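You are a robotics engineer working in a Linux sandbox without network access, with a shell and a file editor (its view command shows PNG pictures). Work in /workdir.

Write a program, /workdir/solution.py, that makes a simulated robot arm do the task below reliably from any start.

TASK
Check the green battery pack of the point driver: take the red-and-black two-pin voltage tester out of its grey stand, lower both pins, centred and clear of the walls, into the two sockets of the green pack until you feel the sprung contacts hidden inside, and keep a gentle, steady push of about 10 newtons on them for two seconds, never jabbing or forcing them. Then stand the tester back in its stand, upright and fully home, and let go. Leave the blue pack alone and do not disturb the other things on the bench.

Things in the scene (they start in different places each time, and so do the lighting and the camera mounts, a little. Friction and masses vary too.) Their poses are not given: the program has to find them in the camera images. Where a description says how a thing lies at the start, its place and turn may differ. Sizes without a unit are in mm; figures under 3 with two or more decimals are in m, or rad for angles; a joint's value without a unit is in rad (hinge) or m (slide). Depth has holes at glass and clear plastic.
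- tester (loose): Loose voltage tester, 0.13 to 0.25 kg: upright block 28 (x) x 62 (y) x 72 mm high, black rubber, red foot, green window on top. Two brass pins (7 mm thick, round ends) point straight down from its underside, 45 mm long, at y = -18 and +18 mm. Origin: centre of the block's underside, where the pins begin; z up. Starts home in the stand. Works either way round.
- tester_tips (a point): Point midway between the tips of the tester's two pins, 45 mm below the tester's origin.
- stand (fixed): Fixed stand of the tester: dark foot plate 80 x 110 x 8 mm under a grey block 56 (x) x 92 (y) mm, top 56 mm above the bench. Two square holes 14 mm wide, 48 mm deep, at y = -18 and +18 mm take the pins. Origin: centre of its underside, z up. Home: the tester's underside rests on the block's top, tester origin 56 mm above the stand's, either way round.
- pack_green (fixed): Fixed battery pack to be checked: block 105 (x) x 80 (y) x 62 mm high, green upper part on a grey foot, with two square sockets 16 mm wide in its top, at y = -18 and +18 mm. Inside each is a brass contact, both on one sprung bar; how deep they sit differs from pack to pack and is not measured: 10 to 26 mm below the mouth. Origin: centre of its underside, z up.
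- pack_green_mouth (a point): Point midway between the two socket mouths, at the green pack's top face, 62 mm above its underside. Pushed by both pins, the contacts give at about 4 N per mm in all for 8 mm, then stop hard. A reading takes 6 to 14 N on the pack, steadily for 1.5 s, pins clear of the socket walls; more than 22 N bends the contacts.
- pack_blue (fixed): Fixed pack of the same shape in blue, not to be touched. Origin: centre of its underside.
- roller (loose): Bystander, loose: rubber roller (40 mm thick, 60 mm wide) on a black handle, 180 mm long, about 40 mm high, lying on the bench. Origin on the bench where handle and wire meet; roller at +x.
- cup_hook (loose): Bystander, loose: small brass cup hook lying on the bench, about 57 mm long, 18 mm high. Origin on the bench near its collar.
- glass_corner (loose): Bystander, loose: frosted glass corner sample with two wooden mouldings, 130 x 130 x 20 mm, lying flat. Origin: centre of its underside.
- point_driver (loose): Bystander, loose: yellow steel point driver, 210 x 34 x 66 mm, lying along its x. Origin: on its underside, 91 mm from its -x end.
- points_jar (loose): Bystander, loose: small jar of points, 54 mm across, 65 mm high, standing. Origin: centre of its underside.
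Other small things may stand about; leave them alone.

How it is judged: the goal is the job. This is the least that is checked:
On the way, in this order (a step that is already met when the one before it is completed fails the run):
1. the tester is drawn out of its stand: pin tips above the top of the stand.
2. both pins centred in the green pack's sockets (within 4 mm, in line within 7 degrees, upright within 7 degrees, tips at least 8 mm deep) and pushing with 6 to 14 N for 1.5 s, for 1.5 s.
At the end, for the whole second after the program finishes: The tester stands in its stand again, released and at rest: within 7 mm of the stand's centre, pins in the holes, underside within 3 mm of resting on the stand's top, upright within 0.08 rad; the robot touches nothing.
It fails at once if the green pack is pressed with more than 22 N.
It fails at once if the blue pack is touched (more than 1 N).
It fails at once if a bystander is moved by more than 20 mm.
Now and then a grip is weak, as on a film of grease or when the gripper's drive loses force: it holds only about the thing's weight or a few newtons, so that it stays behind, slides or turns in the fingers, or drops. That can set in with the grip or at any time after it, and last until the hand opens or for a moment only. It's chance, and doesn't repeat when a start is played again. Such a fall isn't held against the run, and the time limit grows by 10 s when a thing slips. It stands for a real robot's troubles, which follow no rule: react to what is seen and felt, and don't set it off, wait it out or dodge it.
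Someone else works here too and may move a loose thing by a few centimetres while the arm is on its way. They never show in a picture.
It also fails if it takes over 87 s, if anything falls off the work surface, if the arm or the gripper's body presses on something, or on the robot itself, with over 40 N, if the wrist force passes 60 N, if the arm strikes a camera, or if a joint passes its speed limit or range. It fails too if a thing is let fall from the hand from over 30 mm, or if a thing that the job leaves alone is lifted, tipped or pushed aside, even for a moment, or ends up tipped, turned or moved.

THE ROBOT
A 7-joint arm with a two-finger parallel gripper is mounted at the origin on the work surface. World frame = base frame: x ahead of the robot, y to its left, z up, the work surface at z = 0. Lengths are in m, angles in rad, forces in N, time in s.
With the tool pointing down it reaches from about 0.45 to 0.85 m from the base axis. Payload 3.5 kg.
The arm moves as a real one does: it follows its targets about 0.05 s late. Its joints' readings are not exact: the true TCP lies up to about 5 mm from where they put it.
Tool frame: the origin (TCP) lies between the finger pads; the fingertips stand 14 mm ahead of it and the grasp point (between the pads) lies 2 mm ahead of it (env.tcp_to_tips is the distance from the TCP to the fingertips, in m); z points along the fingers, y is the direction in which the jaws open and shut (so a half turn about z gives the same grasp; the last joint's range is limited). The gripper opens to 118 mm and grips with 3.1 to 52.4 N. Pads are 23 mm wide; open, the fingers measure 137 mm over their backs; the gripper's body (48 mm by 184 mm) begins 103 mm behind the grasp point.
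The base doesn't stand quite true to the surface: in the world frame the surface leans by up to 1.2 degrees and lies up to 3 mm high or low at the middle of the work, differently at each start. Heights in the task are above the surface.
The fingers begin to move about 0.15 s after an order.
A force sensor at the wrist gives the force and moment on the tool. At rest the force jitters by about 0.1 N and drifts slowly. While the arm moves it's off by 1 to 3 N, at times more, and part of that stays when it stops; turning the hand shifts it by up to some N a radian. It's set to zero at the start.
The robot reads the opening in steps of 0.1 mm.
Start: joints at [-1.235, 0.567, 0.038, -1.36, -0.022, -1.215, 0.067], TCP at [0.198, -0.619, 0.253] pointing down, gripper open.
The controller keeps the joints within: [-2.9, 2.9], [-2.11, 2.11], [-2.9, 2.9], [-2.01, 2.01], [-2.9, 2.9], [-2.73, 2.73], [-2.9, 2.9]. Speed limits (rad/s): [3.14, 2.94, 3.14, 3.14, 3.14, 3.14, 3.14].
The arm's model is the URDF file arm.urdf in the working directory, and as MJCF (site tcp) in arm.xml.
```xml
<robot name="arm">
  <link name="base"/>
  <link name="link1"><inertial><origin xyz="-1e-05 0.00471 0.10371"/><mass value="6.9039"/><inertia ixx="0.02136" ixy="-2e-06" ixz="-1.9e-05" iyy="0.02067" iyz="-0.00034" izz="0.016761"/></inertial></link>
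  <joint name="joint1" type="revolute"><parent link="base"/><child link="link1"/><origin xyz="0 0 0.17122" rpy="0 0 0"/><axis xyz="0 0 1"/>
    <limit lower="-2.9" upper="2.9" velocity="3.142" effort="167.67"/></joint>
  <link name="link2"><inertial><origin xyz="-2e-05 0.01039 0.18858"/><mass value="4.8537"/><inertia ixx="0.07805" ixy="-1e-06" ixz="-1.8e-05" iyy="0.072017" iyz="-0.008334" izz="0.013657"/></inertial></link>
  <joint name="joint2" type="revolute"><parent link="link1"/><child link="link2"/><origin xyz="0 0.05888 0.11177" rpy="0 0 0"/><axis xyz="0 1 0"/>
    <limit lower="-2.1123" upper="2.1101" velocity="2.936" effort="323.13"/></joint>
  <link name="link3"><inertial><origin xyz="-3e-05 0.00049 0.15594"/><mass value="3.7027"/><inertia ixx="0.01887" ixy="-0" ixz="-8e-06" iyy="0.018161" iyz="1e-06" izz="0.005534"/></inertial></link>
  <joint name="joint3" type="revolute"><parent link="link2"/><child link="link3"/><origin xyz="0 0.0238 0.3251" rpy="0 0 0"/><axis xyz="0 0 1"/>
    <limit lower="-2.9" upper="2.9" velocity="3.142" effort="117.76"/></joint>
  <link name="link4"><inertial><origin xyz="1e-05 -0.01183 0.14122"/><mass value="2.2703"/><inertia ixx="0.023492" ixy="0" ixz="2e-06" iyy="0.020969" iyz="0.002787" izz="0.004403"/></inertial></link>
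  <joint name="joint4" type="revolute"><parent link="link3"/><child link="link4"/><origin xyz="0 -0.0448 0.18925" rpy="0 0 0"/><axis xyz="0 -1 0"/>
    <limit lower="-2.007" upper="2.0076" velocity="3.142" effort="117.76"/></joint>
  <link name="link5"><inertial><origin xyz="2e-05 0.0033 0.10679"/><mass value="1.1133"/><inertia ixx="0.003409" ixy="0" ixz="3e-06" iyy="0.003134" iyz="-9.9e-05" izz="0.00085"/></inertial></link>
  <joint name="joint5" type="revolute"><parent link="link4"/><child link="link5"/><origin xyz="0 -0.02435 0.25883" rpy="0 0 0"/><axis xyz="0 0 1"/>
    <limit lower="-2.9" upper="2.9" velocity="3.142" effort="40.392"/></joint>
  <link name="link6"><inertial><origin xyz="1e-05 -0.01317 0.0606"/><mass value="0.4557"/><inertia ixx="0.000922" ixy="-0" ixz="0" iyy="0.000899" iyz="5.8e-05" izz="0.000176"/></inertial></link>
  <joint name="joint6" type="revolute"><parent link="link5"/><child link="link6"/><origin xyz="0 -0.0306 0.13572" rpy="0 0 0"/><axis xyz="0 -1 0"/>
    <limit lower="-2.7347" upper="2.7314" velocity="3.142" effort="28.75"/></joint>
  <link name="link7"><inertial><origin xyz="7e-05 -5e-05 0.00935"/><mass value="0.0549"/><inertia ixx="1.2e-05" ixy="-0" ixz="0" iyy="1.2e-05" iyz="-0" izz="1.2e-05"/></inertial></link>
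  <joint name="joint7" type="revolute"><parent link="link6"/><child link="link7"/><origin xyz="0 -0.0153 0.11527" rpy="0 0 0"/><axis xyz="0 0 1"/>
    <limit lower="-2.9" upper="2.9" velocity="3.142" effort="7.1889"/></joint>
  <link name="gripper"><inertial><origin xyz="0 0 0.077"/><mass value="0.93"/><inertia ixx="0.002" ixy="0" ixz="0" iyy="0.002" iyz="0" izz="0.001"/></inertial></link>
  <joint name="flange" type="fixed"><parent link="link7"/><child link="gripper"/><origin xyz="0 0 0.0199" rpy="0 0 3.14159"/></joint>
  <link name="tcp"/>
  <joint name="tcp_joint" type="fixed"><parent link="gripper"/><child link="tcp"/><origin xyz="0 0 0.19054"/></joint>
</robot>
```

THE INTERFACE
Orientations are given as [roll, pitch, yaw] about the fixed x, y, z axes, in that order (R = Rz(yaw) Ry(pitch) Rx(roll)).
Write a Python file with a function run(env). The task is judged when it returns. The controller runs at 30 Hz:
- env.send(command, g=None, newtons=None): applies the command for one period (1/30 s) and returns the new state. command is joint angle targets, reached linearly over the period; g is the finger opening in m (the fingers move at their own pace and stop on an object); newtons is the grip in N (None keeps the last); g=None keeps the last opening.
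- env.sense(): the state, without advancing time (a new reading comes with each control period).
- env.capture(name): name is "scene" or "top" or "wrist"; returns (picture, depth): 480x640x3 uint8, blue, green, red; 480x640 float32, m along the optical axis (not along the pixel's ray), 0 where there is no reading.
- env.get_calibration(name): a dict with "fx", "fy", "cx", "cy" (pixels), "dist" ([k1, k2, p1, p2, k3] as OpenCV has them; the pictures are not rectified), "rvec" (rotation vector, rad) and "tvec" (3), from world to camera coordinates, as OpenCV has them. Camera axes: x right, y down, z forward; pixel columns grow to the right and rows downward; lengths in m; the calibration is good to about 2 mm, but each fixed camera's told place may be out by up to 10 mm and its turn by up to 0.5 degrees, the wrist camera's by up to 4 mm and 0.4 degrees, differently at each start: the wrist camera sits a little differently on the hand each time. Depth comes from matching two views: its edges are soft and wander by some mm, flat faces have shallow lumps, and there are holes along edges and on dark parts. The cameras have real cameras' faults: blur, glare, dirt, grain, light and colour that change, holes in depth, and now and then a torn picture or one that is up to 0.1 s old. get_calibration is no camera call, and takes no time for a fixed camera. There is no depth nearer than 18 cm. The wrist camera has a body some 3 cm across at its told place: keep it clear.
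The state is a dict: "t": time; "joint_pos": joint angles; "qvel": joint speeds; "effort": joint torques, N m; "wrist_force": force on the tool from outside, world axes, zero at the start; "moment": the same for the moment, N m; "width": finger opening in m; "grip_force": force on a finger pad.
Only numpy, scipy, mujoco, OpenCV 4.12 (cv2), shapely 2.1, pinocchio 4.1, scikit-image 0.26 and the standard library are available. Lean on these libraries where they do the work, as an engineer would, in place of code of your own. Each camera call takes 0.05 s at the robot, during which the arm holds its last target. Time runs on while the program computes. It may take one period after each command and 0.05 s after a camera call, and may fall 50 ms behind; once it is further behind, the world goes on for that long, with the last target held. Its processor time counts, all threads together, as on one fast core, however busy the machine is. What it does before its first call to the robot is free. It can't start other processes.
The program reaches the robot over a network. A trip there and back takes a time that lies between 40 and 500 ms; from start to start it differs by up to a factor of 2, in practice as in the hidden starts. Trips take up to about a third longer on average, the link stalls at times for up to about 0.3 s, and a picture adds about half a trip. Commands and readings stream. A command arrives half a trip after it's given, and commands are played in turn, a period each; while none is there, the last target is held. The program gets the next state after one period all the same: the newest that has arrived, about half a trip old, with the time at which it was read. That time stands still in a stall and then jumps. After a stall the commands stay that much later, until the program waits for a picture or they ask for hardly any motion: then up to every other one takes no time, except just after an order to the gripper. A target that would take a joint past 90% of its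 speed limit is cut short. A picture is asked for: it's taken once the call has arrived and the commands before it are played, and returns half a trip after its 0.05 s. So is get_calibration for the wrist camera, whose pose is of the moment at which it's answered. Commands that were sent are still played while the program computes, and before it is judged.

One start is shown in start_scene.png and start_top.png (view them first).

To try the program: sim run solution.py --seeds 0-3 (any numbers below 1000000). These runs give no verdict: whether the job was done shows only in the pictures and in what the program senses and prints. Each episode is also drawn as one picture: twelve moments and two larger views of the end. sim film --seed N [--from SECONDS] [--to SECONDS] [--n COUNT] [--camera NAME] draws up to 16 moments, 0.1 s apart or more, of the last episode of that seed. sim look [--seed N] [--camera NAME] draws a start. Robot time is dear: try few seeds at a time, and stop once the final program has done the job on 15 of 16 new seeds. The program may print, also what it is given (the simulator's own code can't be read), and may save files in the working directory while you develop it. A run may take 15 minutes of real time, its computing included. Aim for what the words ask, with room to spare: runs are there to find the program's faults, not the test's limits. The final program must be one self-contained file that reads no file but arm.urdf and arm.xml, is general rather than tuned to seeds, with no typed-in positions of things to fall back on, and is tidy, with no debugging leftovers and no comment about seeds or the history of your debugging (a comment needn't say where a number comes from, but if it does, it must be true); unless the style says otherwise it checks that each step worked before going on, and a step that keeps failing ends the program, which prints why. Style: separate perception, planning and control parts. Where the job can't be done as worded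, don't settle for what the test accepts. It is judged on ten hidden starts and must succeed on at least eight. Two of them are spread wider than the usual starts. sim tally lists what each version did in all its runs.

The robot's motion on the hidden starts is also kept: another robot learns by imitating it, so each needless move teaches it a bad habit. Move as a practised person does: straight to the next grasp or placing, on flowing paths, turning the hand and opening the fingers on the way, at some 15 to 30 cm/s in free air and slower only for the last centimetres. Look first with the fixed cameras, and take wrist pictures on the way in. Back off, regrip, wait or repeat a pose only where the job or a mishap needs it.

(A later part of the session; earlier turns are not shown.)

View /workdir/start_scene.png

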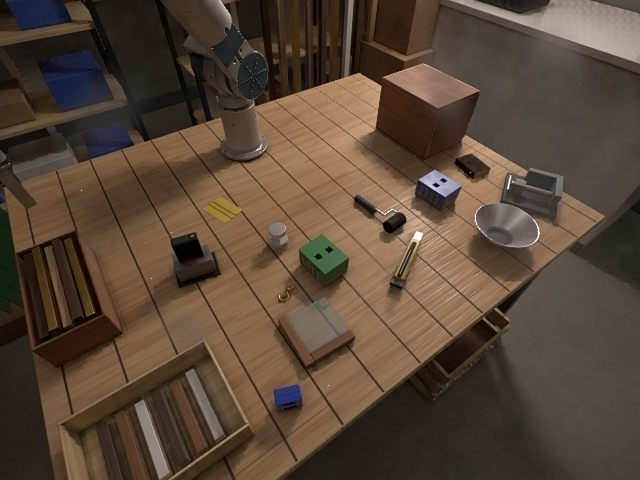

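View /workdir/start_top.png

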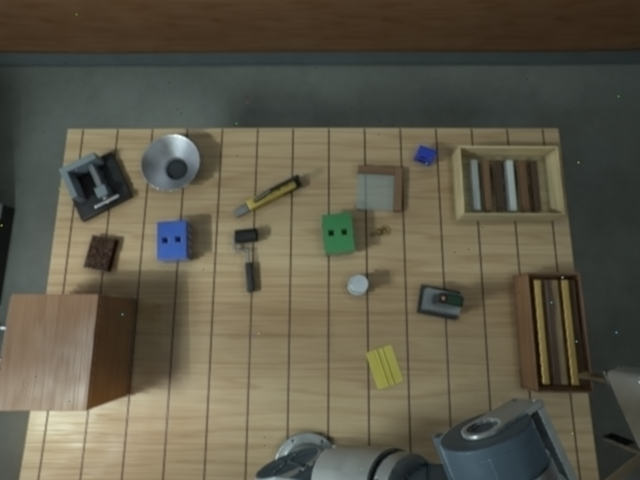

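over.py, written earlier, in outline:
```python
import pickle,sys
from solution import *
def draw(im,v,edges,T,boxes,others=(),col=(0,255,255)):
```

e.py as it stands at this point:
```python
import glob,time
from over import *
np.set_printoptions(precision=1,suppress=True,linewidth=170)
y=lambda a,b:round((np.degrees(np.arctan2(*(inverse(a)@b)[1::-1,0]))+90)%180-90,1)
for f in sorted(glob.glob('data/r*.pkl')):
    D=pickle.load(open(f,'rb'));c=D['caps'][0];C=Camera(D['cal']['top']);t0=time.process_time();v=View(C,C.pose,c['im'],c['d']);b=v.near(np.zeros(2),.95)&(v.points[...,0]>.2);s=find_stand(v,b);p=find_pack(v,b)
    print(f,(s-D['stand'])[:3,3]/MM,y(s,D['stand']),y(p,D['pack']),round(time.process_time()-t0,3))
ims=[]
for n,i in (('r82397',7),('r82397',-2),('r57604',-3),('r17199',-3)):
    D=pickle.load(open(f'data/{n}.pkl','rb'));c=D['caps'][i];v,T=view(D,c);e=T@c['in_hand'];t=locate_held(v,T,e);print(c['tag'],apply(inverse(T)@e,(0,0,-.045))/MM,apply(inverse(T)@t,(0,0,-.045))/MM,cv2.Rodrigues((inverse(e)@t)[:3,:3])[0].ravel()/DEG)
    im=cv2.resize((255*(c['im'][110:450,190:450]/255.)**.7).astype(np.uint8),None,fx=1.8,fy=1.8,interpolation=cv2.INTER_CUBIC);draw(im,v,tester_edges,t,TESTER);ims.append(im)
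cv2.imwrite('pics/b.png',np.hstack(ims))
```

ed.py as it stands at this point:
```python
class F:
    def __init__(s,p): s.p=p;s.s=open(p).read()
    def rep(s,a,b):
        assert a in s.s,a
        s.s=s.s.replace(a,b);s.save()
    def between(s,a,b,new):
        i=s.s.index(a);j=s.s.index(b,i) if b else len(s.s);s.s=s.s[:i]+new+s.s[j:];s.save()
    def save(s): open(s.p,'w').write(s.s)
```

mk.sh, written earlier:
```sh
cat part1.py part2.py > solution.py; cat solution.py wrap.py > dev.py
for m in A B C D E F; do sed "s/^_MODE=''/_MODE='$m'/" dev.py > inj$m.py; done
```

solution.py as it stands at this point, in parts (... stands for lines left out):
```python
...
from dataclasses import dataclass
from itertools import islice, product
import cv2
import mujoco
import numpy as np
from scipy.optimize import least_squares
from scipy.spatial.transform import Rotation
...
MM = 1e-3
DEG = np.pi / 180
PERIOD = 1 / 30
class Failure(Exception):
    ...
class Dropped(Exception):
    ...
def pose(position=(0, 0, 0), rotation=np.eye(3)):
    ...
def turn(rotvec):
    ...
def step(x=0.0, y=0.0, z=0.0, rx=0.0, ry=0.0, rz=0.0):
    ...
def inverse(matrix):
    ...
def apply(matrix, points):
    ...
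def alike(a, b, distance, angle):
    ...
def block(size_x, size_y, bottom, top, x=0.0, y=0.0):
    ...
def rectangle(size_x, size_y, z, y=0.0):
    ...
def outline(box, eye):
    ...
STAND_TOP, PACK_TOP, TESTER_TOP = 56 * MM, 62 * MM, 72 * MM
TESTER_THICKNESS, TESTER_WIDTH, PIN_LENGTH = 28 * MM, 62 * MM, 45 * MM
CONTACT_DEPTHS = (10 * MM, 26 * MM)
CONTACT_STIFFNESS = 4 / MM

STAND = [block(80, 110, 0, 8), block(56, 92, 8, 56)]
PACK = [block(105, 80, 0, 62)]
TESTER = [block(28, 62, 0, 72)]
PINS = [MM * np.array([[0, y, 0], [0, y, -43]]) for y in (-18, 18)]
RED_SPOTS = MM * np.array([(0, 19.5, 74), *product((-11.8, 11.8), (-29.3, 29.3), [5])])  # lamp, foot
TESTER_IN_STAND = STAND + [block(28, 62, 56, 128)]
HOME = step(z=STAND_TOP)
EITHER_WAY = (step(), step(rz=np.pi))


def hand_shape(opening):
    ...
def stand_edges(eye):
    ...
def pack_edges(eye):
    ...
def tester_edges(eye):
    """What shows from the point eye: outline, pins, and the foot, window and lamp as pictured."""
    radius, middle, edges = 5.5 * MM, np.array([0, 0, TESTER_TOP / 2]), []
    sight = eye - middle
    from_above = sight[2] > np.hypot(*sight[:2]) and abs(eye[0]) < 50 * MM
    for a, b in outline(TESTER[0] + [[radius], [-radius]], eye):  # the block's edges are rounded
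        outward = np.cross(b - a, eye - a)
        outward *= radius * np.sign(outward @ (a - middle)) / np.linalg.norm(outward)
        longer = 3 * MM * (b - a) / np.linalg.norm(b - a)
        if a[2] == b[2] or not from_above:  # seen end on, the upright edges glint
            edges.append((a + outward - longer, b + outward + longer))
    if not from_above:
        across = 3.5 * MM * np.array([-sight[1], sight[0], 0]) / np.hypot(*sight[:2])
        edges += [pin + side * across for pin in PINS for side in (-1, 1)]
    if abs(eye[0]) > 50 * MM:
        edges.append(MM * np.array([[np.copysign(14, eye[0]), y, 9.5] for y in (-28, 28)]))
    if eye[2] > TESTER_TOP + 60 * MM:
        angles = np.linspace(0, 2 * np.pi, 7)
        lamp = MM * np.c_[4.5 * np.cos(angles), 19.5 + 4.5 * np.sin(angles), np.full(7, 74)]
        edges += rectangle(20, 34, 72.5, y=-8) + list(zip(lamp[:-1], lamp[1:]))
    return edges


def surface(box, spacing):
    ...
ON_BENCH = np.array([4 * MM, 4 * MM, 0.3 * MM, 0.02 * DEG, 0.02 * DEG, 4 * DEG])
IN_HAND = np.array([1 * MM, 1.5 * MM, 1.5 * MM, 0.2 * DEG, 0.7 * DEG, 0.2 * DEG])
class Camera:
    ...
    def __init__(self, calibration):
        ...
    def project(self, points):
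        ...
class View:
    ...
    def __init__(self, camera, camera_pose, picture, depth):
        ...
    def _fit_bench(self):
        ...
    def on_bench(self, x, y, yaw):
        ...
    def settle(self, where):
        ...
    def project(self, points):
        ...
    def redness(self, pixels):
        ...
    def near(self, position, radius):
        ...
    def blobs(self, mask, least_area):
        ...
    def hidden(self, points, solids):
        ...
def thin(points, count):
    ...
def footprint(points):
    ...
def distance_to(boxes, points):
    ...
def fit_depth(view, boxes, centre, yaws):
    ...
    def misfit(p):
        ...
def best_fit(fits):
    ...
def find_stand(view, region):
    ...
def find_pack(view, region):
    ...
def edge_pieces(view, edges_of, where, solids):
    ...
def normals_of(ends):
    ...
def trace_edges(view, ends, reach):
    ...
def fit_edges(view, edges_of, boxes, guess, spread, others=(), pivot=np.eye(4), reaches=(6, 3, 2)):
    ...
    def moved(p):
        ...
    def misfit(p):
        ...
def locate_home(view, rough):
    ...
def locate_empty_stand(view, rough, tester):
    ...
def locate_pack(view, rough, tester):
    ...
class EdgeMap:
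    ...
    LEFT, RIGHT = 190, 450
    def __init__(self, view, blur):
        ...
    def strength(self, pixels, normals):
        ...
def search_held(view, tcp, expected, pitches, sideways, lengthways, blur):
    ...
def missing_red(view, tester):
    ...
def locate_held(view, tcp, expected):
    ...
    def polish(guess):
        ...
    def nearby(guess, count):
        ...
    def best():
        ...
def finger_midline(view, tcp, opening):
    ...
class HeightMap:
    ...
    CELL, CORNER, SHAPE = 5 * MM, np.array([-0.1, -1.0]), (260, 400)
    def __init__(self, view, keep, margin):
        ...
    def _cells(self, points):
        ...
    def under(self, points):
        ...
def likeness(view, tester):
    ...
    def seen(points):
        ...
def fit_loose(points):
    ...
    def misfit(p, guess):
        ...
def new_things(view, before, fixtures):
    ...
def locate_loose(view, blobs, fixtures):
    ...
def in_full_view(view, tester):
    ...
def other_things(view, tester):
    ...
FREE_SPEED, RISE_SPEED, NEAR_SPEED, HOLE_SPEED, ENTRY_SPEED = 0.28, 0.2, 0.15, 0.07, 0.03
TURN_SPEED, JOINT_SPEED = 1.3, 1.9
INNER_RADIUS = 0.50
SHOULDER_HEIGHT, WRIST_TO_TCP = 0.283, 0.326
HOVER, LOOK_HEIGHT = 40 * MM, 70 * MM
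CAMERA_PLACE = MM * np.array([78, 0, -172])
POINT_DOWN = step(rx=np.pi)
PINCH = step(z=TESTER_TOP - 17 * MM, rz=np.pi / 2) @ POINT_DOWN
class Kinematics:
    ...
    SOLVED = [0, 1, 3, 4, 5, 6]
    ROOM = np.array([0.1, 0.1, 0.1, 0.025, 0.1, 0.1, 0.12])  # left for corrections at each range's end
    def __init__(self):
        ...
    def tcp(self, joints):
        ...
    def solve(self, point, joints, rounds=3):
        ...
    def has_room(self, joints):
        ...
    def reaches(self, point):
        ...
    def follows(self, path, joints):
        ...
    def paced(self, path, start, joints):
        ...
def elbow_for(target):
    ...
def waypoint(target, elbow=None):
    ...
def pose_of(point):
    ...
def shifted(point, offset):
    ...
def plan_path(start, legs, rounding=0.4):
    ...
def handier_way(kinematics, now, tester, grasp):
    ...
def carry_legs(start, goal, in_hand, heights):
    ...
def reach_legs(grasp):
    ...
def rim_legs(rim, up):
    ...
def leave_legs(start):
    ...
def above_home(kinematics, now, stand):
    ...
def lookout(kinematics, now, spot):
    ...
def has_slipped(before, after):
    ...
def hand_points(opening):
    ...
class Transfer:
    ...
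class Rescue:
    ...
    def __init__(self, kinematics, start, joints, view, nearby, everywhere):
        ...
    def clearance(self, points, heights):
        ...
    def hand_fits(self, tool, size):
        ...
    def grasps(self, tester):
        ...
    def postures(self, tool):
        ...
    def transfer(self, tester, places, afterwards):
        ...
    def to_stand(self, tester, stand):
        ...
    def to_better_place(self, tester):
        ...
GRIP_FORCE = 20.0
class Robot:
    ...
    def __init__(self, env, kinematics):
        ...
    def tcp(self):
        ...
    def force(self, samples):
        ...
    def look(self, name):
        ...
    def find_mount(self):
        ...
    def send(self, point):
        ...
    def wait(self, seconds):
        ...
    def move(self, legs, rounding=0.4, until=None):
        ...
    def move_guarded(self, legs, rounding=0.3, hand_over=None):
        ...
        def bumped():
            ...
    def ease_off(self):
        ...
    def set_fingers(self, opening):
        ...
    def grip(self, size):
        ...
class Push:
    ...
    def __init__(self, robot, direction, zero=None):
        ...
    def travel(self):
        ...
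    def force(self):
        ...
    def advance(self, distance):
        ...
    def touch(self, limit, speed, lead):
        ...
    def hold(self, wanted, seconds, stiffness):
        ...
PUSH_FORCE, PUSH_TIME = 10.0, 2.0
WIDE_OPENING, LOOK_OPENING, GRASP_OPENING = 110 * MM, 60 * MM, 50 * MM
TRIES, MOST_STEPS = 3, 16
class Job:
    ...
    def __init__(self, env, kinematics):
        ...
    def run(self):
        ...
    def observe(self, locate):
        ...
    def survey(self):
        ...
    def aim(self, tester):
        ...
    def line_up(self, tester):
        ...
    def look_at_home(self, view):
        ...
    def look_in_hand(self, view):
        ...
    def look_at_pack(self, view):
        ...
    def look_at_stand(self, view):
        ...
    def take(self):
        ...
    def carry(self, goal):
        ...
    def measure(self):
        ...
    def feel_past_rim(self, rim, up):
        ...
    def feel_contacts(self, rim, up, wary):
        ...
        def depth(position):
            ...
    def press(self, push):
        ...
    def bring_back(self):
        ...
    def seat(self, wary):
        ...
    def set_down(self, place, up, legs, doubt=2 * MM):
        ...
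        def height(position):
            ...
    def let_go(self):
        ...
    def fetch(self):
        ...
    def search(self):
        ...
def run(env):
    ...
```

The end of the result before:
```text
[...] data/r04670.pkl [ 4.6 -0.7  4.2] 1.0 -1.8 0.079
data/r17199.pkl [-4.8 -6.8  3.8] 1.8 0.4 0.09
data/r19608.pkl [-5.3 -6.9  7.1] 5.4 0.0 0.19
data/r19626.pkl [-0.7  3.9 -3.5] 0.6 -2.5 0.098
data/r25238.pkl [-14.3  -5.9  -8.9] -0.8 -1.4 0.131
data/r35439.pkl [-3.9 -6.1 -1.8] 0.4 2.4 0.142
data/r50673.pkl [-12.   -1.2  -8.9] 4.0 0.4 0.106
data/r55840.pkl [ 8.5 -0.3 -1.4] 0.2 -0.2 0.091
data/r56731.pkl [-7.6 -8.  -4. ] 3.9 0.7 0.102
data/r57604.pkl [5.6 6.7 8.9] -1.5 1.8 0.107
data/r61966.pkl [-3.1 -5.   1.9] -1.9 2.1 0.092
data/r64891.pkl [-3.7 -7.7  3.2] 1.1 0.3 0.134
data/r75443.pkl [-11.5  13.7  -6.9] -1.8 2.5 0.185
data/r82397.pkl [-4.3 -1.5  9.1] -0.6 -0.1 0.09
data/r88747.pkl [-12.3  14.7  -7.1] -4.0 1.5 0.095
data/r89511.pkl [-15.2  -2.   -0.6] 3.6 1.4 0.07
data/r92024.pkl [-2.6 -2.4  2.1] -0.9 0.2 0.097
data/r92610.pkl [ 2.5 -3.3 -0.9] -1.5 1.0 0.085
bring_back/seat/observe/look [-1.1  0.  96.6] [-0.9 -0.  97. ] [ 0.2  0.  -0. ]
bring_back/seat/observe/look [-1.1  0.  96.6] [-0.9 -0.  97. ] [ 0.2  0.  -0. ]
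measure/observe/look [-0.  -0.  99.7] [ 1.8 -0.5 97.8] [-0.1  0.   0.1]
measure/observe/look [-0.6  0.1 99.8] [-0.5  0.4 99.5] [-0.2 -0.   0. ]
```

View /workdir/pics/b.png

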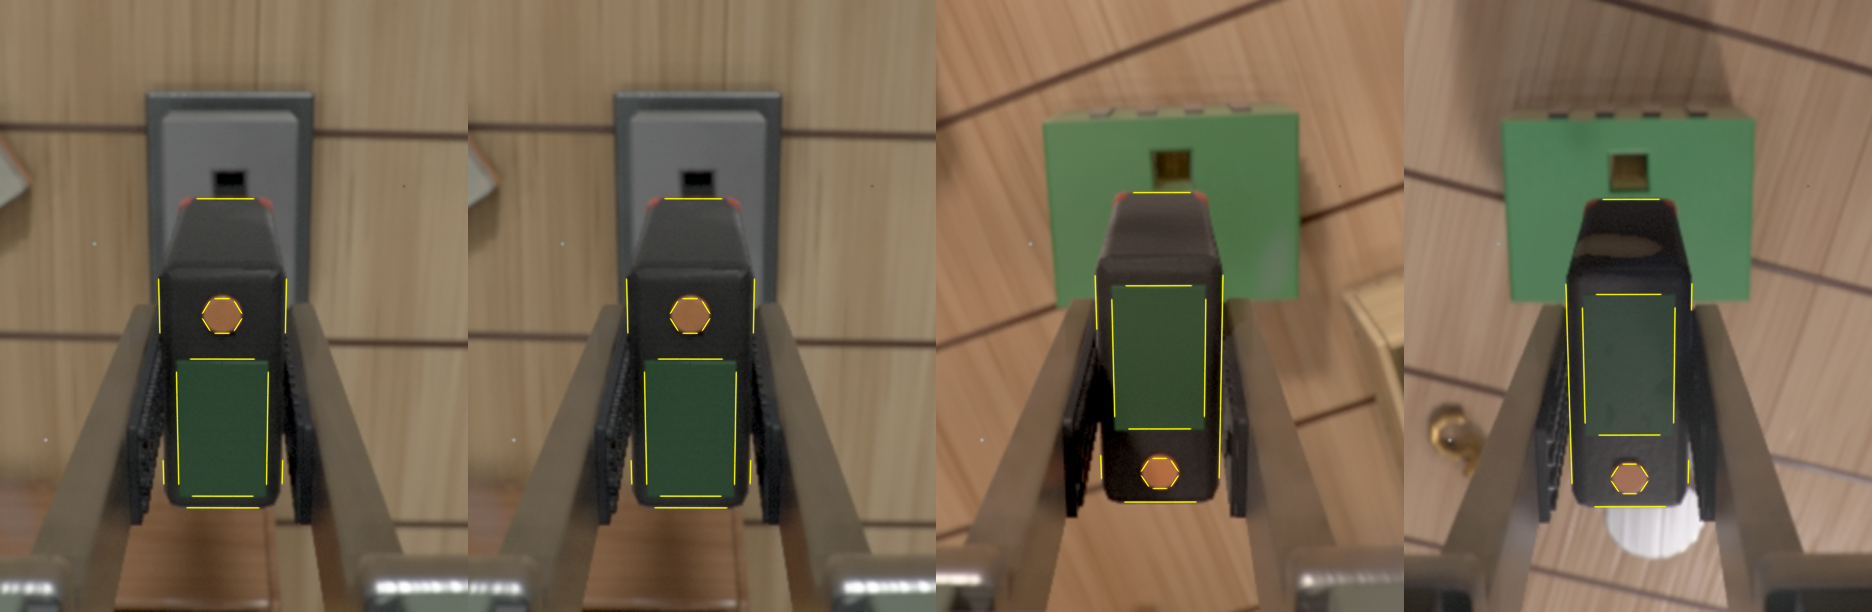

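```bash
cd /workdir; cat > e.py <<'E'
import glob
from over import *
np.set_printoptions(precision=1,suppress=True,linewidth=170)
R={-1:[],1:[]}
for f in sorted(glob.glob('data/r*.pkl')):
    D=pickle.load(open(f,'rb'))
    for c in D['caps']:
      if c['tag'].startswith('measure') and .025<c['s']['width']<.03:
        v,T=view(D,c);e=T@c['in_hand'];eye=apply(inverse(e),v.eye);s=int(np.sign(eye[1]));o=[]
        for nm,y,z in (('bot',s*30.88,4.36),('far',-s*30,69.6),('w-',-25,72.5),('w+',9,72.5),('l-',15.6,74),('l+',23.4,74)):
            x=1.5 if nm[0]=='l' else 7
            E=v.project(apply(e,MM*np.array([[[-x,y,z],[x,y,z]]])));px,nr,w=trace_edges(v,E,5);o.append(px[0,1]-E.mean(1)[0,1])
        for x,z in ((10,72.5),(14,66.5)):
            r=[]
            for sg in (-1,1):
                E=v.project(apply(e,MM*np.array([[[sg*x,s*16,z],[sg*x,s*24,z]]])if x>10 else MM*np.array([[[sg*x,-20,z],[sg*x,4,z]]])));px,nr,w=trace_edges(v,E,4);r.append((px[0,0],E.mean(1)[0,0]))
            o.append(abs(r[0][0]-r[1][0])-abs(r[0][1]-r[1][1]))
        R[s].append(o);print(f,s,np.array(o));break
for s in R: print(s,np.median(R[s],0))
E
OMP_NUM_THREADS=1 python e.py
```

```text
data/r00622.pkl -1 [-0.5  1.9  1.1  2.3  1.4  1.9  0.4  0.7]
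data/r01707.pkl -1 [-0.3  0.1  0.5  0.7 -0.1 -0.4  1.   0. ]
data/r04670.pkl -1 [ 0.9  0.4  1.3  1.2 -0.1  0.2  0.2 -1.3]
data/r17199.pkl -1 [ 0.4  1.   1.7  1.9  0.6  1.1  0.2 -0.3]
data/r19608.pkl -1 [-0.4 -0.7  0.   0.4 -0.7 -0.2  0.6 -0.3]
data/r19626.pkl -1 [ 1.6 -1.8  0.7 -0.2 -2.  -1.5 -0.9 -1.9]
data/r25238.pkl -1 [-1.2 -1.1 -1.4 -0.2 -1.9 -0.7  0.7 -0.9]
data/r35439.pkl -1 [-0.7 -0.6 -0.4  0.2 -0.8 -0.4  0.4 -0.4]
data/r55840.pkl -1 [ 0.3  0.7  0.7  1.1  0.3  0.8  0.5 -0.8]
data/r56731.pkl -1 [ 1.4  1.4  2.6  2.9  1.7  1.9  0.8 -0.4]
data/r57604.pkl -1 [-2.9 -0.1 -2.7 -0.9 -2.8 -0.8  0.7 -0.1]
data/r61966.pkl -1 [ 0.4 -0.3  1.1  1.3 -0.3  0.8  0.4 -0.3]
data/r64891.pkl -1 [-0.2 -0.4  0.7  0.5 -0.2  0.1  0.3 -0.4]
data/r75443.pkl -1 [ 0.1 -0.2  0.4  0.1 -1.  -0.6 -0.3 -1.1]
data/r82397.pkl 1 [ 0.9  2.9  2.8  1.3 -0.5 -1.8  0.6  0.2]
data/r88747.pkl -1 [ 1.   0.9  1.6  2.   0.6  1.2  0.3 -0.8]
data/r89511.pkl -1 [ 0.7 -0.9  1.4  0.8 -0.8 -0.5 -0.4 -1.2]
data/r92024.pkl -1 [0.5 1.1 1.8 2.4 0.7 1.8 0.8 0.6]
data/r92610.pkl -1 [ 0.2 -1.6 -3.  -3.  -4.2 -3.4 -0.3 -1.6]
-1 [ 0.2 -0.2  0.7  0.7 -0.3 -0.1  0.4 -0.4]
1 [ 0.9  2.9  2.8  1.3 -0.5 -1.8  0.6  0.2]
```

```bash
cd /workdir; python - <<'E'
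from ed import F
f=F('part1.py')
f.rep("19.5 + 4.5 * np.sin(angles), np.full(7, 74)]","20.3 + 4.5 * np.sin(angles), np.full(7, 72.7)]")
f.rep("rectangle(20, 34, 72.5, y=-8)","rectangle(20.2, 34.1, 72.5, y=-7.7)")
f.rep("(0, 19.5, 74)","(0, 20, 73)")
E
sh mk.sh; cat > e.py <<'E'
import glob
from over import *
np.set_printoptions(precision=1,suppress=True,linewidth=170)
for f in sorted(glob.glob('data/r*.pkl')):
    D=pickle.load(open(f,'rb'))
    for c in D['caps']:
      if c['tag'].startswith('measure') and .025<c['s']['width']<.03:
        v,T=view(D,c);e=T@c['in_hand'];t=locate_held(v,T,e)
        print(f,np.sign(apply(inverse(e),v.eye)[1]),apply(inverse(T)@t,(0,0,-.045))/MM-apply(inverse(T)@e,(0,0,-.045))/MM,round(fit_edges(v,tester_edges,TESTER,t,IN_HAND/9,reaches=(2,))[1],2));break
E
OMP_NUM_THREADS=1 python e.py; awk 'length>110{print FNR": "length}' solution.py; sed -n 335,900p solution.py
```

```text
data/r00622.pkl -1.0 [ 0.7 -0.2 -1.7] 1.0
data/r01707.pkl -1.0 [-0.  -0.5  0.1] 0.92
data/r04670.pkl -1.0 [-0.8 -0.1  0.5] 1.0
data/r17199.pkl -1.0 [-0.2  0.3 -0.3] 0.92
data/r19608.pkl -1.0 [ 0.1 -0.4 -0.3] 0.92
data/r19626.pkl -1.0 [-1.7 -0.2  3.1] 1.0
data/r25238.pkl -1.0 [ 0.6 -0.4 -0.3] 1.0
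data/r35439.pkl -1.0 [ 0.4 -0.4 -0.1] 0.95
data/r55840.pkl -1.0 [-0.4 -0.1 -0.4] 1.0
data/r56731.pkl -1.0 [-0.6 -1.1  0. ] 0.95
data/r57604.pkl -1.0 [ 1.6 -0.5 -1.9] 0.95
data/r61966.pkl -1.0 [-0.5 -0.7  0.6] 0.92
data/r64891.pkl -1.0 [ 0.4 -0.1  0.2] 1.0
data/r75443.pkl -1.0 [-0.4 -0.8  0.8] 0.95
data/r82397.pkl 1.0 [-0.2  0.2 -1.6] 1.0
data/r88747.pkl -1.0 [-0.6 -0.8  0.2] 0.97
data/r89511.pkl -1.0 [-0.8 -0.5  1.9] 0.97
data/r92024.pkl -1.0 [ 0.  -1.  -0.6] 0.97
data/r92610.pkl -1.0 [-1.5 -0.2  2.2] 0.92
    bases = ends[:, :1] + np.linspace(0, 1, 7)[:, None] * along[:, None]
    grid = bases[:, :, None] + offsets[:, None] * normals[:, None, None]
    samples = cv2.remap(view.picture, grid.reshape(-1, len(offsets), 2).astype(np.float32), None,
                        cv2.INTER_LINEAR, borderMode=cv2.BORDER_REPLICATE)
    colours = samples.reshape(len(ends), 7, -1, 3).mean(1, dtype=np.float32) / 255
    profile = cv2.cvtColor(colours, cv2.COLOR_BGR2Lab)
    change = np.linalg.norm(profile[:, 4:] - profile[:, :-4], axis=2)
    inner, offsets = change[:, 1:-1], offsets[3:-3]
    peaks = inner * (inner >= change[:, :-2]) * (inner >= change[:, 2:])
    rows, best = np.arange(len(ends)), np.argmax(peaks / (1 + (offsets / reach) ** 2), axis=1)
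    before, peak, after = (change[rows, best + i] for i in range(3))
    found = offsets[best] + 0.25 * np.clip((after - before) / (2 * peak - before - after + 1e-6), -1, 1)
    weights = np.clip((peaks[rows, best] - 1.5) / 5, 0, 1)
    return ends.mean(1) + found[:, None] * normals, normals, weights


def fit_edges(view, edges_of, boxes, guess, spread, others=(), pivot=np.eye(4), reaches=(6, 3, 2)):
    """Refine a pose until the thing's edges lie on the picture's.

    spread is the doubt in the guess along and about the axes of the frame pivot.
    Returns the pose and the share of edge pieces that were matched.
    """
    def moved(p):
        return guess @ pivot @ step(*(p * spread)) @ inverse(pivot)

    def misfit(p):
        across = ((view.project(apply(moved(p), middles)) - pixels) * normals).sum(1)
        return np.r_[weights * reach / 2 * np.arctan(across / (reach / 2)), 0.7 * p]

    pieces = edge_pieces(view, edges_of, guess, [(guess, boxes, -2.5 * MM), *view.hand, *others])
    if len(pieces) < 10:
        return guess, 0.0
    middles, p = pieces.mean(1), np.zeros(6)
    for reach in reaches:
        pixels, normals, weights = trace_edges(view, view.project(apply(moved(p), pieces)), reach)
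        fit = least_squares(misfit, p, ftol=3e-3, max_nfev=8)
        p = fit.x
    return moved(p), np.mean((np.abs(fit.fun[:-6]) < 0.85 * weights) & (weights > 0.2))


def locate_home(view, rough):
    """Exact poses of the stand and of the tester standing home in it, or None."""
    stand = find_stand(view, view.near(rough[:3, 3], 90 * MM))
    if stand is None:
        return None
    stand, share = fit_edges(view, stand_edges, STAND, stand, ON_BENCH,
                             [(stand @ HOME, TESTER, 2 * MM)])
    tester, match = max((fit_edges(view, tester_edges, TESTER, stand @ HOME @ way, ON_BENCH,
                                   reaches=(6, 3, 2)) for way in EITHER_WAY), key=lambda fit: fit[1])
    top = apply(inverse(tester), view.points[view.near(tester[:3, 3], 35 * MM)])[:, 2] - TESTER_TOP
    top = top[top > -10 * MM]
    home = len(top) > 20 and abs(np.median(top)) < 3 * MM
    return (stand, tester) if home and min(share, match) > 0.5 else None


def locate_empty_stand(view, rough, tester):
    """Exact pose of the stand, partly hidden by the tester in the hand, or None."""
    stand, share = fit_edges(view, stand_edges, STAND, view.settle(rough), ON_BENCH,
                             [(tester, TESTER, 2 * MM)], reaches=(10, 5, 2))
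    return stand if share > 0.6 else None


def locate_pack(view, rough, tester):
    """Exact pose of the green pack, partly hidden by the tester in the hand, or None."""
    pack = find_pack(view, view.near(rough[:3, 3], 100 * MM))
    if pack is None:
        pack = view.settle(rough)
    pack, share = fit_edges(view, pack_edges, PACK, pack, ON_BENCH, [(tester, TESTER, 2 * MM)],
                            reaches=(10, 5, 2))
    return pack if share > 0.65 else None


class EdgeMap:
    """How strongly the colour changes, in any direction, in the strip between the fingers."""

    LEFT, RIGHT = 190, 450

    def __init__(self, view, blur):
        strip = view.picture[:, self.LEFT:self.RIGHT].astype(np.float32) / 255
        lab = cv2.cvtColor(cv2.GaussianBlur(strip, (0, 0), 1.0), cv2.COLOR_BGR2Lab)
        du, dv = cv2.Sobel(lab, -1, 1, 0, scale=0.25), cv2.Sobel(lab, -1, 0, 1, scale=0.25)
        tensor = cv2.merge([cv2.transform(term, np.ones((1, 3))) for term in (du * du, du * dv, dv * dv)])
        self.tensor = cv2.GaussianBlur(tensor, (0, 0), blur)

    def strength(self, pixels, normals):
        """From 0 to 1, for pixels (poses, pieces, 2) and the pieces' normals."""
        tensor = cv2.remap(self.tensor, (pixels - (self.LEFT, 0)).astype(np.float32), None,
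                           cv2.INTER_LINEAR)
        u, v = normals.T
        change = np.sqrt(np.maximum((tensor * np.c_[u * u, 2 * u * v, v * v]).sum(2), 0))
        return change / (change + 4)


def search_held(view, tcp, expected, pitches, sideways, lengthways, blur):
    """Best pose at each pitch as the tester slides and turns between the pads, best first."""
    edge_map, found = EdgeMap(view, blur), []
    shifts = np.array([tcp[:3, :3] @ (x, 0, z) for x in sideways for z in lengthways])
    for pitch in pitches:
        turned = tcp @ step(ry=pitch) @ inverse(tcp) @ expected
        pieces = apply(turned, edge_pieces(view, tester_edges, turned, [(turned, TESTER, -2.5 * MM)]))
        normals = normals_of(view.project(pieces))
        weights = 1 + 2 * normals[:, 1] ** 2  # edges across the picture say most about a slip
        pixels = view.project(pieces.mean(1) + shifts[:, None])
        scores = edge_map.strength(pixels, normals) @ weights / weights.sum()
        found.append((scores.max(), pose(shifts[scores.argmax()]) @ turned))
    return [where for _, where in sorted(found, key=lambda entry: -entry[0])]


def missing_red(view, tester):
    """From 0 to 1: how far the lamp and the foot's corners fail to look red at this pose."""
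    spots = apply(tester, RED_SPOTS)
    spots = spots[~view.hidden(spots, [(tester, TESTER, -2.5 * MM), *view.hand])]
    if len(spots) == 0:
        return 0.0
    return 1 - np.mean(np.clip(view.redness(view.project(spots)) / 0.12, 0, 1))


def locate_held(view, tcp, expected):
    """Pose of the tester between the pads, or None.

    The expected pose stands unless a slid or turned one matches clearly more edges.
    """
    def polish(guess):
        tester, share = fit_edges(view, tester_edges, TESTER, guess, IN_HAND,
                                  pivot=inverse(guess) @ tcp, reaches=(4, 2))
        return tester, share - 0.2 * missing_red(view, tester)

    def nearby(guess, count):
        guesses = search_held(view, tcp, guess, np.arange(-5, 5.1, 1) * DEG,
                              np.arange(-3, 3.1, 0.5) * MM, np.arange(-6, 6.1, 1.5) * MM, 0.6)
        return [polish(guess) for guess in guesses[:count]]

    def best():
        return max(fits, key=lambda fit: fit[1])

    unmoved, share = polish(expected)
    fits = [(unmoved, share + 0.04)]
    if best()[1] < 0.97:
        fits += nearby(unmoved, 3)
    if best()[1] < 0.87:
        centred = tcp @ step(y=(inverse(tcp) @ (unmoved - expected))[1, 3]) @ inverse(tcp) @ expected
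        for way in EITHER_WAY:
            guesses = search_held(view, tcp, centred @ way, np.arange(-30, 31, 3) * DEG,
                                  np.arange(-15, 15.1, 1) * MM, np.arange(-24, 37, 3) * MM, 1.5)
            for guess in guesses[:3]:
                fits += nearby(guess, 3)
    if best()[0] is not unmoved:
        fits += nearby(best()[0], 6)
    return best()[0] if best()[1] > 0.65 else None


def finger_midline(view, tcp, opening):
    """How far from the TCP, along the jaws' direction, the fingertips' middle is seen."""
    points = apply(inverse(tcp), view.points[view.height > 0.14])
    tips = points[(np.abs(points[:, 0]) < 18 * MM) & (np.abs(points[:, 2] - 5 * MM) < 14 * MM)
                  & (np.abs(np.abs(points[:, 1]) - opening / 2 - 4 * MM) < 11 * MM), 1]
    left, right = tips[tips < 0], tips[tips > 0]
    if min(len(left), len(right)) < 12:
        return 0.0
    return (np.percentile(left, 5) + np.percentile(right, 95)) / 2


class HeightMap:
    """Heights of the things on the bench, on a grid."""

    CELL, CORNER, SHAPE = 5 * MM, np.array([-0.1, -1.0]), (260, 400)

    def __init__(self, view, keep, margin):
        """keep picks the view's pixels to use; every thing is widened by margin."""
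        heights = cv2.medianBlur(view.height.astype(np.float32), 3)
        keep = keep & view.valid & (heights < 0.225) & (np.abs(heights - view.height) < 10 * MM)
        grid = np.zeros(self.SHAPE, np.float32)
        np.maximum.at(grid, self._cells(view.points[keep]), heights[keep])
        self.grid = cv2.dilate(grid, np.ones((1 + 2 * round(margin / self.CELL),) * 2))

    def _cells(self, points):
        cells = ((points[:, :2] - self.CORNER) / self.CELL).astype(int)
        return tuple(np.clip(cells, 0, np.array(self.SHAPE) - 1).T)

    def under(self, points):
        return self.grid[self._cells(points)]


def likeness(view, tester):
    """How well a pose of the loose tester explains the depth, the pins and the red foot."""
    def seen(points):
        points = apply(tester, points)
        pixels = view.project(points)
        keep = (~view.hidden(points, [(tester, TESTER, -1 * MM), *view.hand])
                & (np.abs(pixels - (320, 240)) < (315, 235)).all(1))
        if not keep.any():
            return 0.0, 0.0
        u, v = np.round(pixels[keep]).astype(int).T
        depth = view.depth[v // 2, u // 2]
        gap = np.where(depth > 0, depth - apply(view.from_world, points[keep])[:, 2], -1)
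        return np.mean(np.abs(gap) < 7 * MM) - np.mean(gap > 10 * MM), view.redness(pixels[keep]).mean()

    body, _ = seen(surface(block(27, 60, 2, 71), 8 * MM))
    pins, _ = seen(np.vstack([np.linspace(*pin, 8)[2:] for pin in PINS]))
    _, foot = seen(surface(block(28, 50, 4, 6), 4 * MM))
    _, head = seen(surface(block(28, 50, 64, 66), 4 * MM))
    return body + 0.3 * pins + np.clip(2 * (foot - head), -0.4, 0.4)


def fit_loose(points):
    """Distinct poses of the middle of the tester's block that pass through the points."""
    def misfit(p, guess):
        return distance_to(centred, apply(inverse(guess @ step(*p)), points)) / MM

    centred, found = [block(28, 62, -36, 36)], []
    lies = (step(), step(rx=np.pi / 2), step(ry=np.pi / 2))
    for lie, yaw in product(lies, np.arange(0, 180, 30) * DEG):
        height = np.percentile(points[:, 2], 85) - np.abs(lie[2, :3]) @ centred[0][1]
        guess = step(*points[:, :2].mean(0), height, rz=yaw) @ lie
        fit = least_squares(misfit, np.zeros(6), args=(guess,), loss="cauchy", f_scale=2,
                            x_scale=[0.01] * 3 + [0.2] * 3, ftol=1e-3, max_nfev=20)
        found.append((fit.cost, guess @ step(*fit.x)))
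    distinct = []
    for _, where in sorted(found, key=lambda entry: entry[0]):
        if all(np.abs((inverse(other) @ where).diagonal()).min() < 0.98 for other in distinct):
            distinct.append(where)
    return distinct[:3]


def new_things(view, before, fixtures):
    """Blobs of points that stand out of an earlier height map and the fixtures, largest first."""
    new = (view.height > 12 * MM) & (view.height < 0.17)
    points = view.points[new]
    keep = view.height[new] > before.under(points) + 6 * MM
    for where, boxes, _ in [*fixtures, *view.hand]:
        keep &= distance_to(boxes, apply(inverse(where), points)) > 7 * MM
    new[new] = keep
    new &= cv2.morphologyEx(new.astype(np.uint8), cv2.MORPH_OPEN, np.ones((3, 3))) > 0
    return sorted(view.blobs(new, 3e-4), key=len, reverse=True)[:3]


def locate_loose(view, blobs, fixtures):
    """Pose of the tester, if it is one of the blobs, however it has come to rest; or None."""
    spread, middle = np.array([3 * MM] * 3 + [1.5 * DEG] * 3), step(z=TESTER_TOP / 2)
    for blob in blobs:
        fits = [fit_edges(view, tester_edges, TESTER, guess @ end_up @ way @ inverse(middle), spread,
                          fixtures, middle, reaches=(10, 5, 2))
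                for guess in fit_loose(thin(blob, 200))
                for end_up, way in product((step(), step(ry=np.pi)), EITHER_WAY)]
        scores = [likeness(view, tester) + share for tester, share in fits]
        if max(scores) > 1.2:
            return fits[np.argmax(scores)][0]
    return None


def in_full_view(view, tester):
    """Whether the tester's block shows above the fingers, whose shadow blanks the depth."""
    pixels = view.project(apply(tester, surface(TESTER[0], 1)))
    return np.all((pixels > (70, 10)) & (pixels < (570, 280)))


def other_things(view, tester):
    """The pixels of raised things other than the tester."""
    points = view.points.reshape(-1, 3)
    gap = distance_to(TESTER + [block(8, 44, -45, 0)], apply(inverse(tester), points))
    return (gap.reshape(view.valid.shape) > 7 * MM) & (view.height > 4 * MM) & (view.height < 0.17)


# ---------------------------------------------------------------------------------- planning

FREE_SPEED, RISE_SPEED, NEAR_SPEED, HOLE_SPEED, ENTRY_SPEED = 0.28, 0.2, 0.15, 0.07, 0.03
TURN_SPEED, JOINT_SPEED = 1.3, 1.9
INNER_RADIUS = 0.50
SHOULDER_HEIGHT, WRIST_TO_TCP = 0.283, 0.326
HOVER, LOOK_HEIGHT = 40 * MM, 70 * MM
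CAMERA_PLACE = MM * np.array([78, 0, -172])
POINT_DOWN = step(rx=np.pi)
PINCH = step(z=TESTER_TOP - 17 * MM, rz=np.pi / 2) @ POINT_DOWN


class Kinematics:
    """The arm's model. Joint 3, which swings the elbow, is chosen; the other six are solved."""

    SOLVED = [0, 1, 3, 4, 5, 6]
    ROOM = np.array([0.1, 0.1, 0.1, 0.025, 0.1, 0.1, 0.12])  # left for corrections at each range's end

    def __init__(self):
        self.model = mujoco.MjModel.from_xml_path("arm.xml")
        self.data = mujoco.MjData(self.model)

    def tcp(self, joints):
        self.data.qpos[:] = joints
        mujoco.mj_kinematics(self.model, self.data)
        return pose(self.data.site_xpos[0], self.data.site_xmat[0].reshape(3, 3))

    def solve(self, point, joints, rounds=3):
        """Joint angles for a waypoint, near the given ones; None if it is out of reach."""
        target, joints, jacobian = pose_of(point), joints.copy(), np.zeros((6, 7))
        joints[2] = point[6]
        for _ in range(rounds):
            now = self.tcp(joints)
            mujoco.mj_comPos(self.model, self.data)
            mujoco.mj_jacSite(self.model, self.data, jacobian[:3], jacobian[3:], 0)
            error = np.r_[target[:3, 3] - now[:3, 3],
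                          cv2.Rodrigues(target[:3, :3] @ now[:3, :3].T)[0].ravel()]
            j = jacobian[:, self.SOLVED]
            change = j.T @ np.linalg.solve(j @ j.T + 1e-6 * np.eye(6), error)
            joints[self.SOLVED] += change / max(1, np.abs(change).max() / 0.5)
        inside = np.all(np.abs(joints) < np.abs(self.model.jnt_range).min(1) - 0.012)
        return joints if inside and np.abs(error).max() < 1e-3 else None

    def has_room(self, joints):
        return joints is not None and np.all(
            np.abs(joints) < np.abs(self.model.jnt_range).min(1) - self.ROOM)

    def reaches(self, point):
        bearing = np.arctan2(point[1], point[0])
        start = np.array([bearing, 0.5, 0, -1.6, 0, -1.0, bearing - point[3]])
        return self.has_room(self.solve(point, start, rounds=12))

    def follows(self, path, joints):
        """Whether the whole path keeps the joints inside their ranges, without jumps."""
        for point in path[::2]:
            before, joints = joints, self.solve(point, joints, rounds=4)
            if not self.has_room(joints) or np.abs(joints - before).max() > 0.3:
                return False
        return True

    def paced(self, path, start, joints):
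        """The path's waypoints, with more put in where a joint would otherwise turn too fast."""
        for goal in path:
            before, joints = joints, self.solve(goal, joints, rounds=4)
            if joints is None:
                raise Failure("the path leaves the arm's reach")
            parts = 1 + int(np.abs(joints - before).max() / (JOINT_SPEED * PERIOD))
            yield from np.linspace(start, goal, parts + 1)[1:]
            start = goal


def elbow_for(target):
    """Swinging the elbow out keeps joint 4 inside its range when the wrist is near the shoulder."""
    wrist = apply(target, (0, 0, -WRIST_TO_TCP)) - (0, 0, SHOULDER_HEIGHT)
    return -np.clip((0.545 - np.linalg.norm(wrist)) / 0.095, 0, 1.65)


def waypoint(target, elbow=None):
    """A tool pose as (x, y, z, yaw, pitch, roll, elbow), its yaw within joint 7's turn."""
    yaw, pitch, roll = Rotation.from_matrix((target @ POINT_DOWN)[:3, :3]).as_euler("ZYX")
    bearing = np.arctan2(target[1, 3], target[0, 3])
    yaw = bearing + (yaw - bearing + np.pi) % (2 * np.pi) - np.pi
    return np.r_[target[:3, 3], yaw, pitch, roll, elbow_for(target) if elbow is None else elbow]


def pose_of(point):
    return pose(point[:3], Rotation.from_euler("ZYX", point[3:6]).as_matrix()) @ POINT_DOWN


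def shifted(point, offset):
    return point + np.r_[offset, np.zeros(4)]


def plan_path(start, legs, rounding=0.4):
    """Waypoints, one per period, through legs of (waypoint, speed), with flowing corners.

    Legs are straight, but bend around the base where they would pass too close to it.
    """
    times, points = [0.0], [start]
    for goal, speed in legs:
        leg = np.linspace(points[-1], goal, 25)
        radii = np.hypot(leg[:, 0], leg[:, 1])
        least = np.minimum(np.linspace(radii[0], radii[-1], len(leg)), INNER_RADIUS)
        leg[:, :2] *= np.maximum(1, least / radii)[:, None]
        for change, point in zip(np.diff(leg, axis=0), leg[1:]):
            times.append(times[-1] + max(np.linalg.norm(change[:3]) / speed,
                                         np.abs(change[3:]).max() / TURN_SPEED, 1e-6))
            points.append(point)
    window = np.hanning(int(rounding / PERIOD) + 2)[1:-1]
    ticks = np.arange(2 - len(window), np.ceil(times[-1] / PERIOD) + len(window)) * PERIOD
    return np.array([np.convolve(np.interp(ticks, times, column), window / window.sum(), "valid")
                     for column in np.transpose(points)]).T


def handier_way(kinematics, now, tester, grasp):
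    """Waypoint for the tester at a pose or at its half turn: the one that turns the hand less."""
    options = [tester @ way @ grasp for way in EITHER_WAY]
    for option in sorted(options, key=lambda option: abs(waypoint(option)[3] - now[3])):
        if kinematics.reaches(waypoint(option)):
            return waypoint(option)
    raise Failure("the arm cannot reach the place")


def carry_legs(start, goal, in_hand, heights):
    """Straight out along the pins if they stand, up clear of all things, and across to goal."""
    tester = pose_of(start) @ in_hand
    standing = tester[2, 2] > 0.7
    out = tester[:3, 2] if standing else np.array([0, 0, 1.0])
    tallest = max(heights.under(np.linspace(start, goal, 100)).max(), PACK_TOP)
    level = tallest + HOVER + np.linalg.norm(apply(in_hand, (0, 0, -PIN_LENGTH)))
    clear = shifted(start, out * 55 * MM)
    up = shifted(clear, (0, 0, max(level - clear[2], goal[2] - clear[2], 0)))
    over = shifted(goal, (0, 0, max(level - goal[2] - 20 * MM, 0)))
    return [(shifted(start, out * 10 * MM), HOLE_SPEED), (clear, NEAR_SPEED), (up, RISE_SPEED),
            (over, FREE_SPEED), (goal, FREE_SPEED)]


def reach_legs(grasp):
    """Across to a place behind the grasp, and in along the fingers."""
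    back = -pose_of(grasp)[:3, 2]
    behind = shifted(grasp, back * 60 * MM)
    over = shifted(behind, (0, 0, max(0.16 - behind[2], 0)))
    return [(over, FREE_SPEED), (behind, NEAR_SPEED), (shifted(grasp, back * 12 * MM), HOLE_SPEED),
            (grasp, ENTRY_SPEED)]


def rim_legs(rim, up):
    """Down to just above the waypoint at which the pins' tips are level with a pair of holes."""
    return [(shifted(rim, up * level * MM), speed)
            for level, speed in ((20, NEAR_SPEED), (10, HOLE_SPEED), (5, ENTRY_SPEED))]


def leave_legs(start):
    """Back along the fingers, and up."""
    back = shifted(start, -pose_of(start)[:3, 2] * 35 * MM)
    return [(back, NEAR_SPEED), (shifted(back, (0, 0, start[2] + LOOK_HEIGHT - back[2])), NEAR_SPEED)]


def above_home(kinematics, now, stand):
    return shifted(handier_way(kinematics, now, stand @ HOME, PINCH), (0, 0, LOOK_HEIGHT))


def lookout(kinematics, now, spot):
    """Waypoint from which the wrist camera looks at a spot, well clear of the fingers."""
    bearing = np.arctan2(spot[1], spot[0])
    spot = spot * np.clip(np.hypot(*spot), 0.45, 0.8) / np.hypot(*spot)
    for yaw in (now[3], bearing + np.copysign(np.pi / 2, now[3] - bearing)):
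        point = waypoint(step(*spot, 0.23, rz=yaw) @ step(x=-60 * MM) @ POINT_DOWN)
        if abs(point[3] - bearing) < 2.2 and kinematics.reaches(point):
            return point
    raise Failure("the tester lies out of reach")


def has_slipped(before, after):
    """Whether the pins' tips sit notably differently in the hand."""
    x, y, z = apply(inverse(before) @ after, (0, 0, -PIN_LENGTH))
    return np.hypot(x, y) > 2.5 * MM or abs(z + PIN_LENGTH) > 4 * MM


def hand_points(opening):
    """Points on the hand, its camera and the wrist, in the tool frame."""
    boxes = hand_shape(opening) + [block(50, 50, -197, -147, x=78), block(100, 100, -380, -160)]
    return np.vstack([surface(box, spacing * MM) for box, spacing in zip(boxes, (8, 8, 16, 25, 30))])


@dataclass
class Transfer:
    """Waypoints at which to pick the tester up and put it down, and its size between the pads."""
    pick: np.ndarray
    put: np.ndarray
    size: float


class Rescue:
    """Plans how to get a fallen tester back into its stand.

    The hand leans about the jaws' axis, one way when picking up and the other when putting down.
    """

    def __init__(self, kinematics, start, joints, view, nearby, everywhere):
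        self.kinematics, self.start, self.joints, self.view = kinematics, start, joints, view
        self.nearby, self.everywhere = nearby, everywhere
        self.hands = {size: hand_points(size + 24 * MM) for size in (TESTER_THICKNESS, TESTER_WIDTH)}

    def clearance(self, points, heights):
        bench = self.view.bench
        return (points @ (*-bench[:2], 1) - bench[2] - heights.under(points)).min()

    def hand_fits(self, tool, size):
        points = self.hands[size]
        return all(self.clearance(apply(at, points), self.nearby) > 4 * MM
                   and self.clearance(apply(at, points[points[:, 2] < -0.1]), self.everywhere) > 5 * MM
                   for at in (tool, tool @ step(z=-30 * MM)))

    def grasps(self, tester):
        """(tool pose in the tester's frame, size) of the grasps that are free, least leaning first.

        Only those are kept in which the wrist camera sees a side of the tester, and so its tilt.
        """
        found = []
        grips = ((TESTER_THICKNESS, step(rz=np.pi / 2), TESTER_WIDTH),
                 (TESTER_WIDTH, step(), TESTER_THICKNESS))
        for (size, jaws, side), way, tilt in product(grips, EITHER_WAY, np.arange(-90, 91, 7.5) * DEG):
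            centre = step(z=TESTER_TOP / 2) @ jaws @ way @ POINT_DOWN @ step(ry=tilt)
            lean = np.arccos(np.clip(-(tester @ centre)[2, 2], -1, 1))
            if lean < 62 * DEG and np.hypot(*apply(centre, CAMERA_PLACE)[:2]) > side / 2 + 40 * MM:
                free = (grasp for grasp in (centre @ step(z=-back * MM) for back in (8, 12, 16))
                        if self.hand_fits(tester @ grasp, size))
                found += [(lean ** 2 + tilt ** 2, grasp, size) for grasp in islice(free, 1)]
        return [entry[1:] for entry in sorted(found, key=lambda entry: entry[0])]

    def postures(self, tool):
        """Waypoints, with different elbows, at which the pose can be taken and left upwards."""
        points = [waypoint(tool, elbow) for elbow in {elbow_for(tool), -0.6, -1.3, 0.6}]
        return [point for point in sorted(points, key=lambda point: abs(point[6]))
                if self.kinematics.reaches(point) and self.kinematics.reaches(shifted(point, (0, 0, 0.1)))]

    def transfer(self, tester, places, afterwards):
        """The first way that the arm can follow to one of the places and on to afterwards(...)."""
        for (grasp, size), place in product(self.grasps(tester), places):
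            puts = self.postures(place @ grasp) if self.hand_fits(place @ grasp, size) else []
            for put, pick in product(puts, self.postures(tester @ grasp) if puts else []):
                above = shifted(put, (0, 0, PIN_LENGTH + HOVER))
                legs = [*reach_legs(pick), *carry_legs(pick, above, inverse(grasp), self.everywhere),
                        (put, NEAR_SPEED), *leave_legs(put), (afterwards(place, put), FREE_SPEED)]
                if self.kinematics.follows(plan_path(self.start, legs), self.joints):
                    return Transfer(pick, put, size)
        return None

    def to_stand(self, tester, stand):
        return self.transfer(tester, [stand @ HOME @ way for way in EITHER_WAY],
                             lambda _, put: above_home(self.kinematics, put, stand))

    def to_better_place(self, tester):
        """Lay it flat on a free spot with its top away from the base, where it is easy to grasp."""
        centre = apply(tester, (0, 0, TESTER_TOP / 2))[:2]
        spots = sorted(product(np.arange(0.42, 0.72, 0.03), np.arange(-0.39, 0.40, 0.03)),
                       key=lambda spot: np.hypot(*(spot - centre)))
        room, places = MM * np.array(list(product([0], range(-60, 61, 10), range(-50, 91, 10)))), []
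        face = EITHER_WAY[int(tester[2, 0] > 0)]
        lying = step(x=-TESTER_TOP / 2, z=TESTER_THICKNESS / 2, ry=np.pi / 2) @ face
        for x, y in spots:
            place = self.view.on_bench(x, y, np.arctan2(y, x)) @ lying
            floor = apply(place, room)
            if max(self.nearby.under(floor).max(), self.everywhere.under(floor).max()) < 9 * MM:
                places.append(place)
                if len(places) == 4:
                    break
        return self.transfer(tester, places, lambda place, put: lookout(self.kinematics, put, place[:2, 3]))


# ----------------------------------------------------------------------------------- control

GRIP_FORCE = 20.0


class Robot:
    """Streams targets to the arm and watches what it feels."""

    def __init__(self, env, kinematics):
        self.env, self.kinematics = env, kinematics
        self.state = env.sense()
        self.joints = np.array(self.state["joint_pos"])
        self.point = waypoint(kinematics.tcp(self.joints), self.joints[2])
        self.forces, self.fresh = [np.zeros(3)], True
        self.opening = self.held_width = self.let_go_at = None
        self.cameras, self.mount = {}, None

    @property
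    def tcp(self):
        return self.kinematics.tcp(self.state["joint_pos"])

    def force(self, samples):
        return np.mean(self.forces[-samples:], axis=0)

    def look(self, name):
        picture, depth = self.env.capture(name)
        self.state = self.env.sense()
        if name not in self.cameras:
            self.cameras[name] = Camera(self.env.get_calibration(name))
        camera = self.cameras[name]
        if name != "wrist":
            return View(camera, camera.pose, picture, depth)
```

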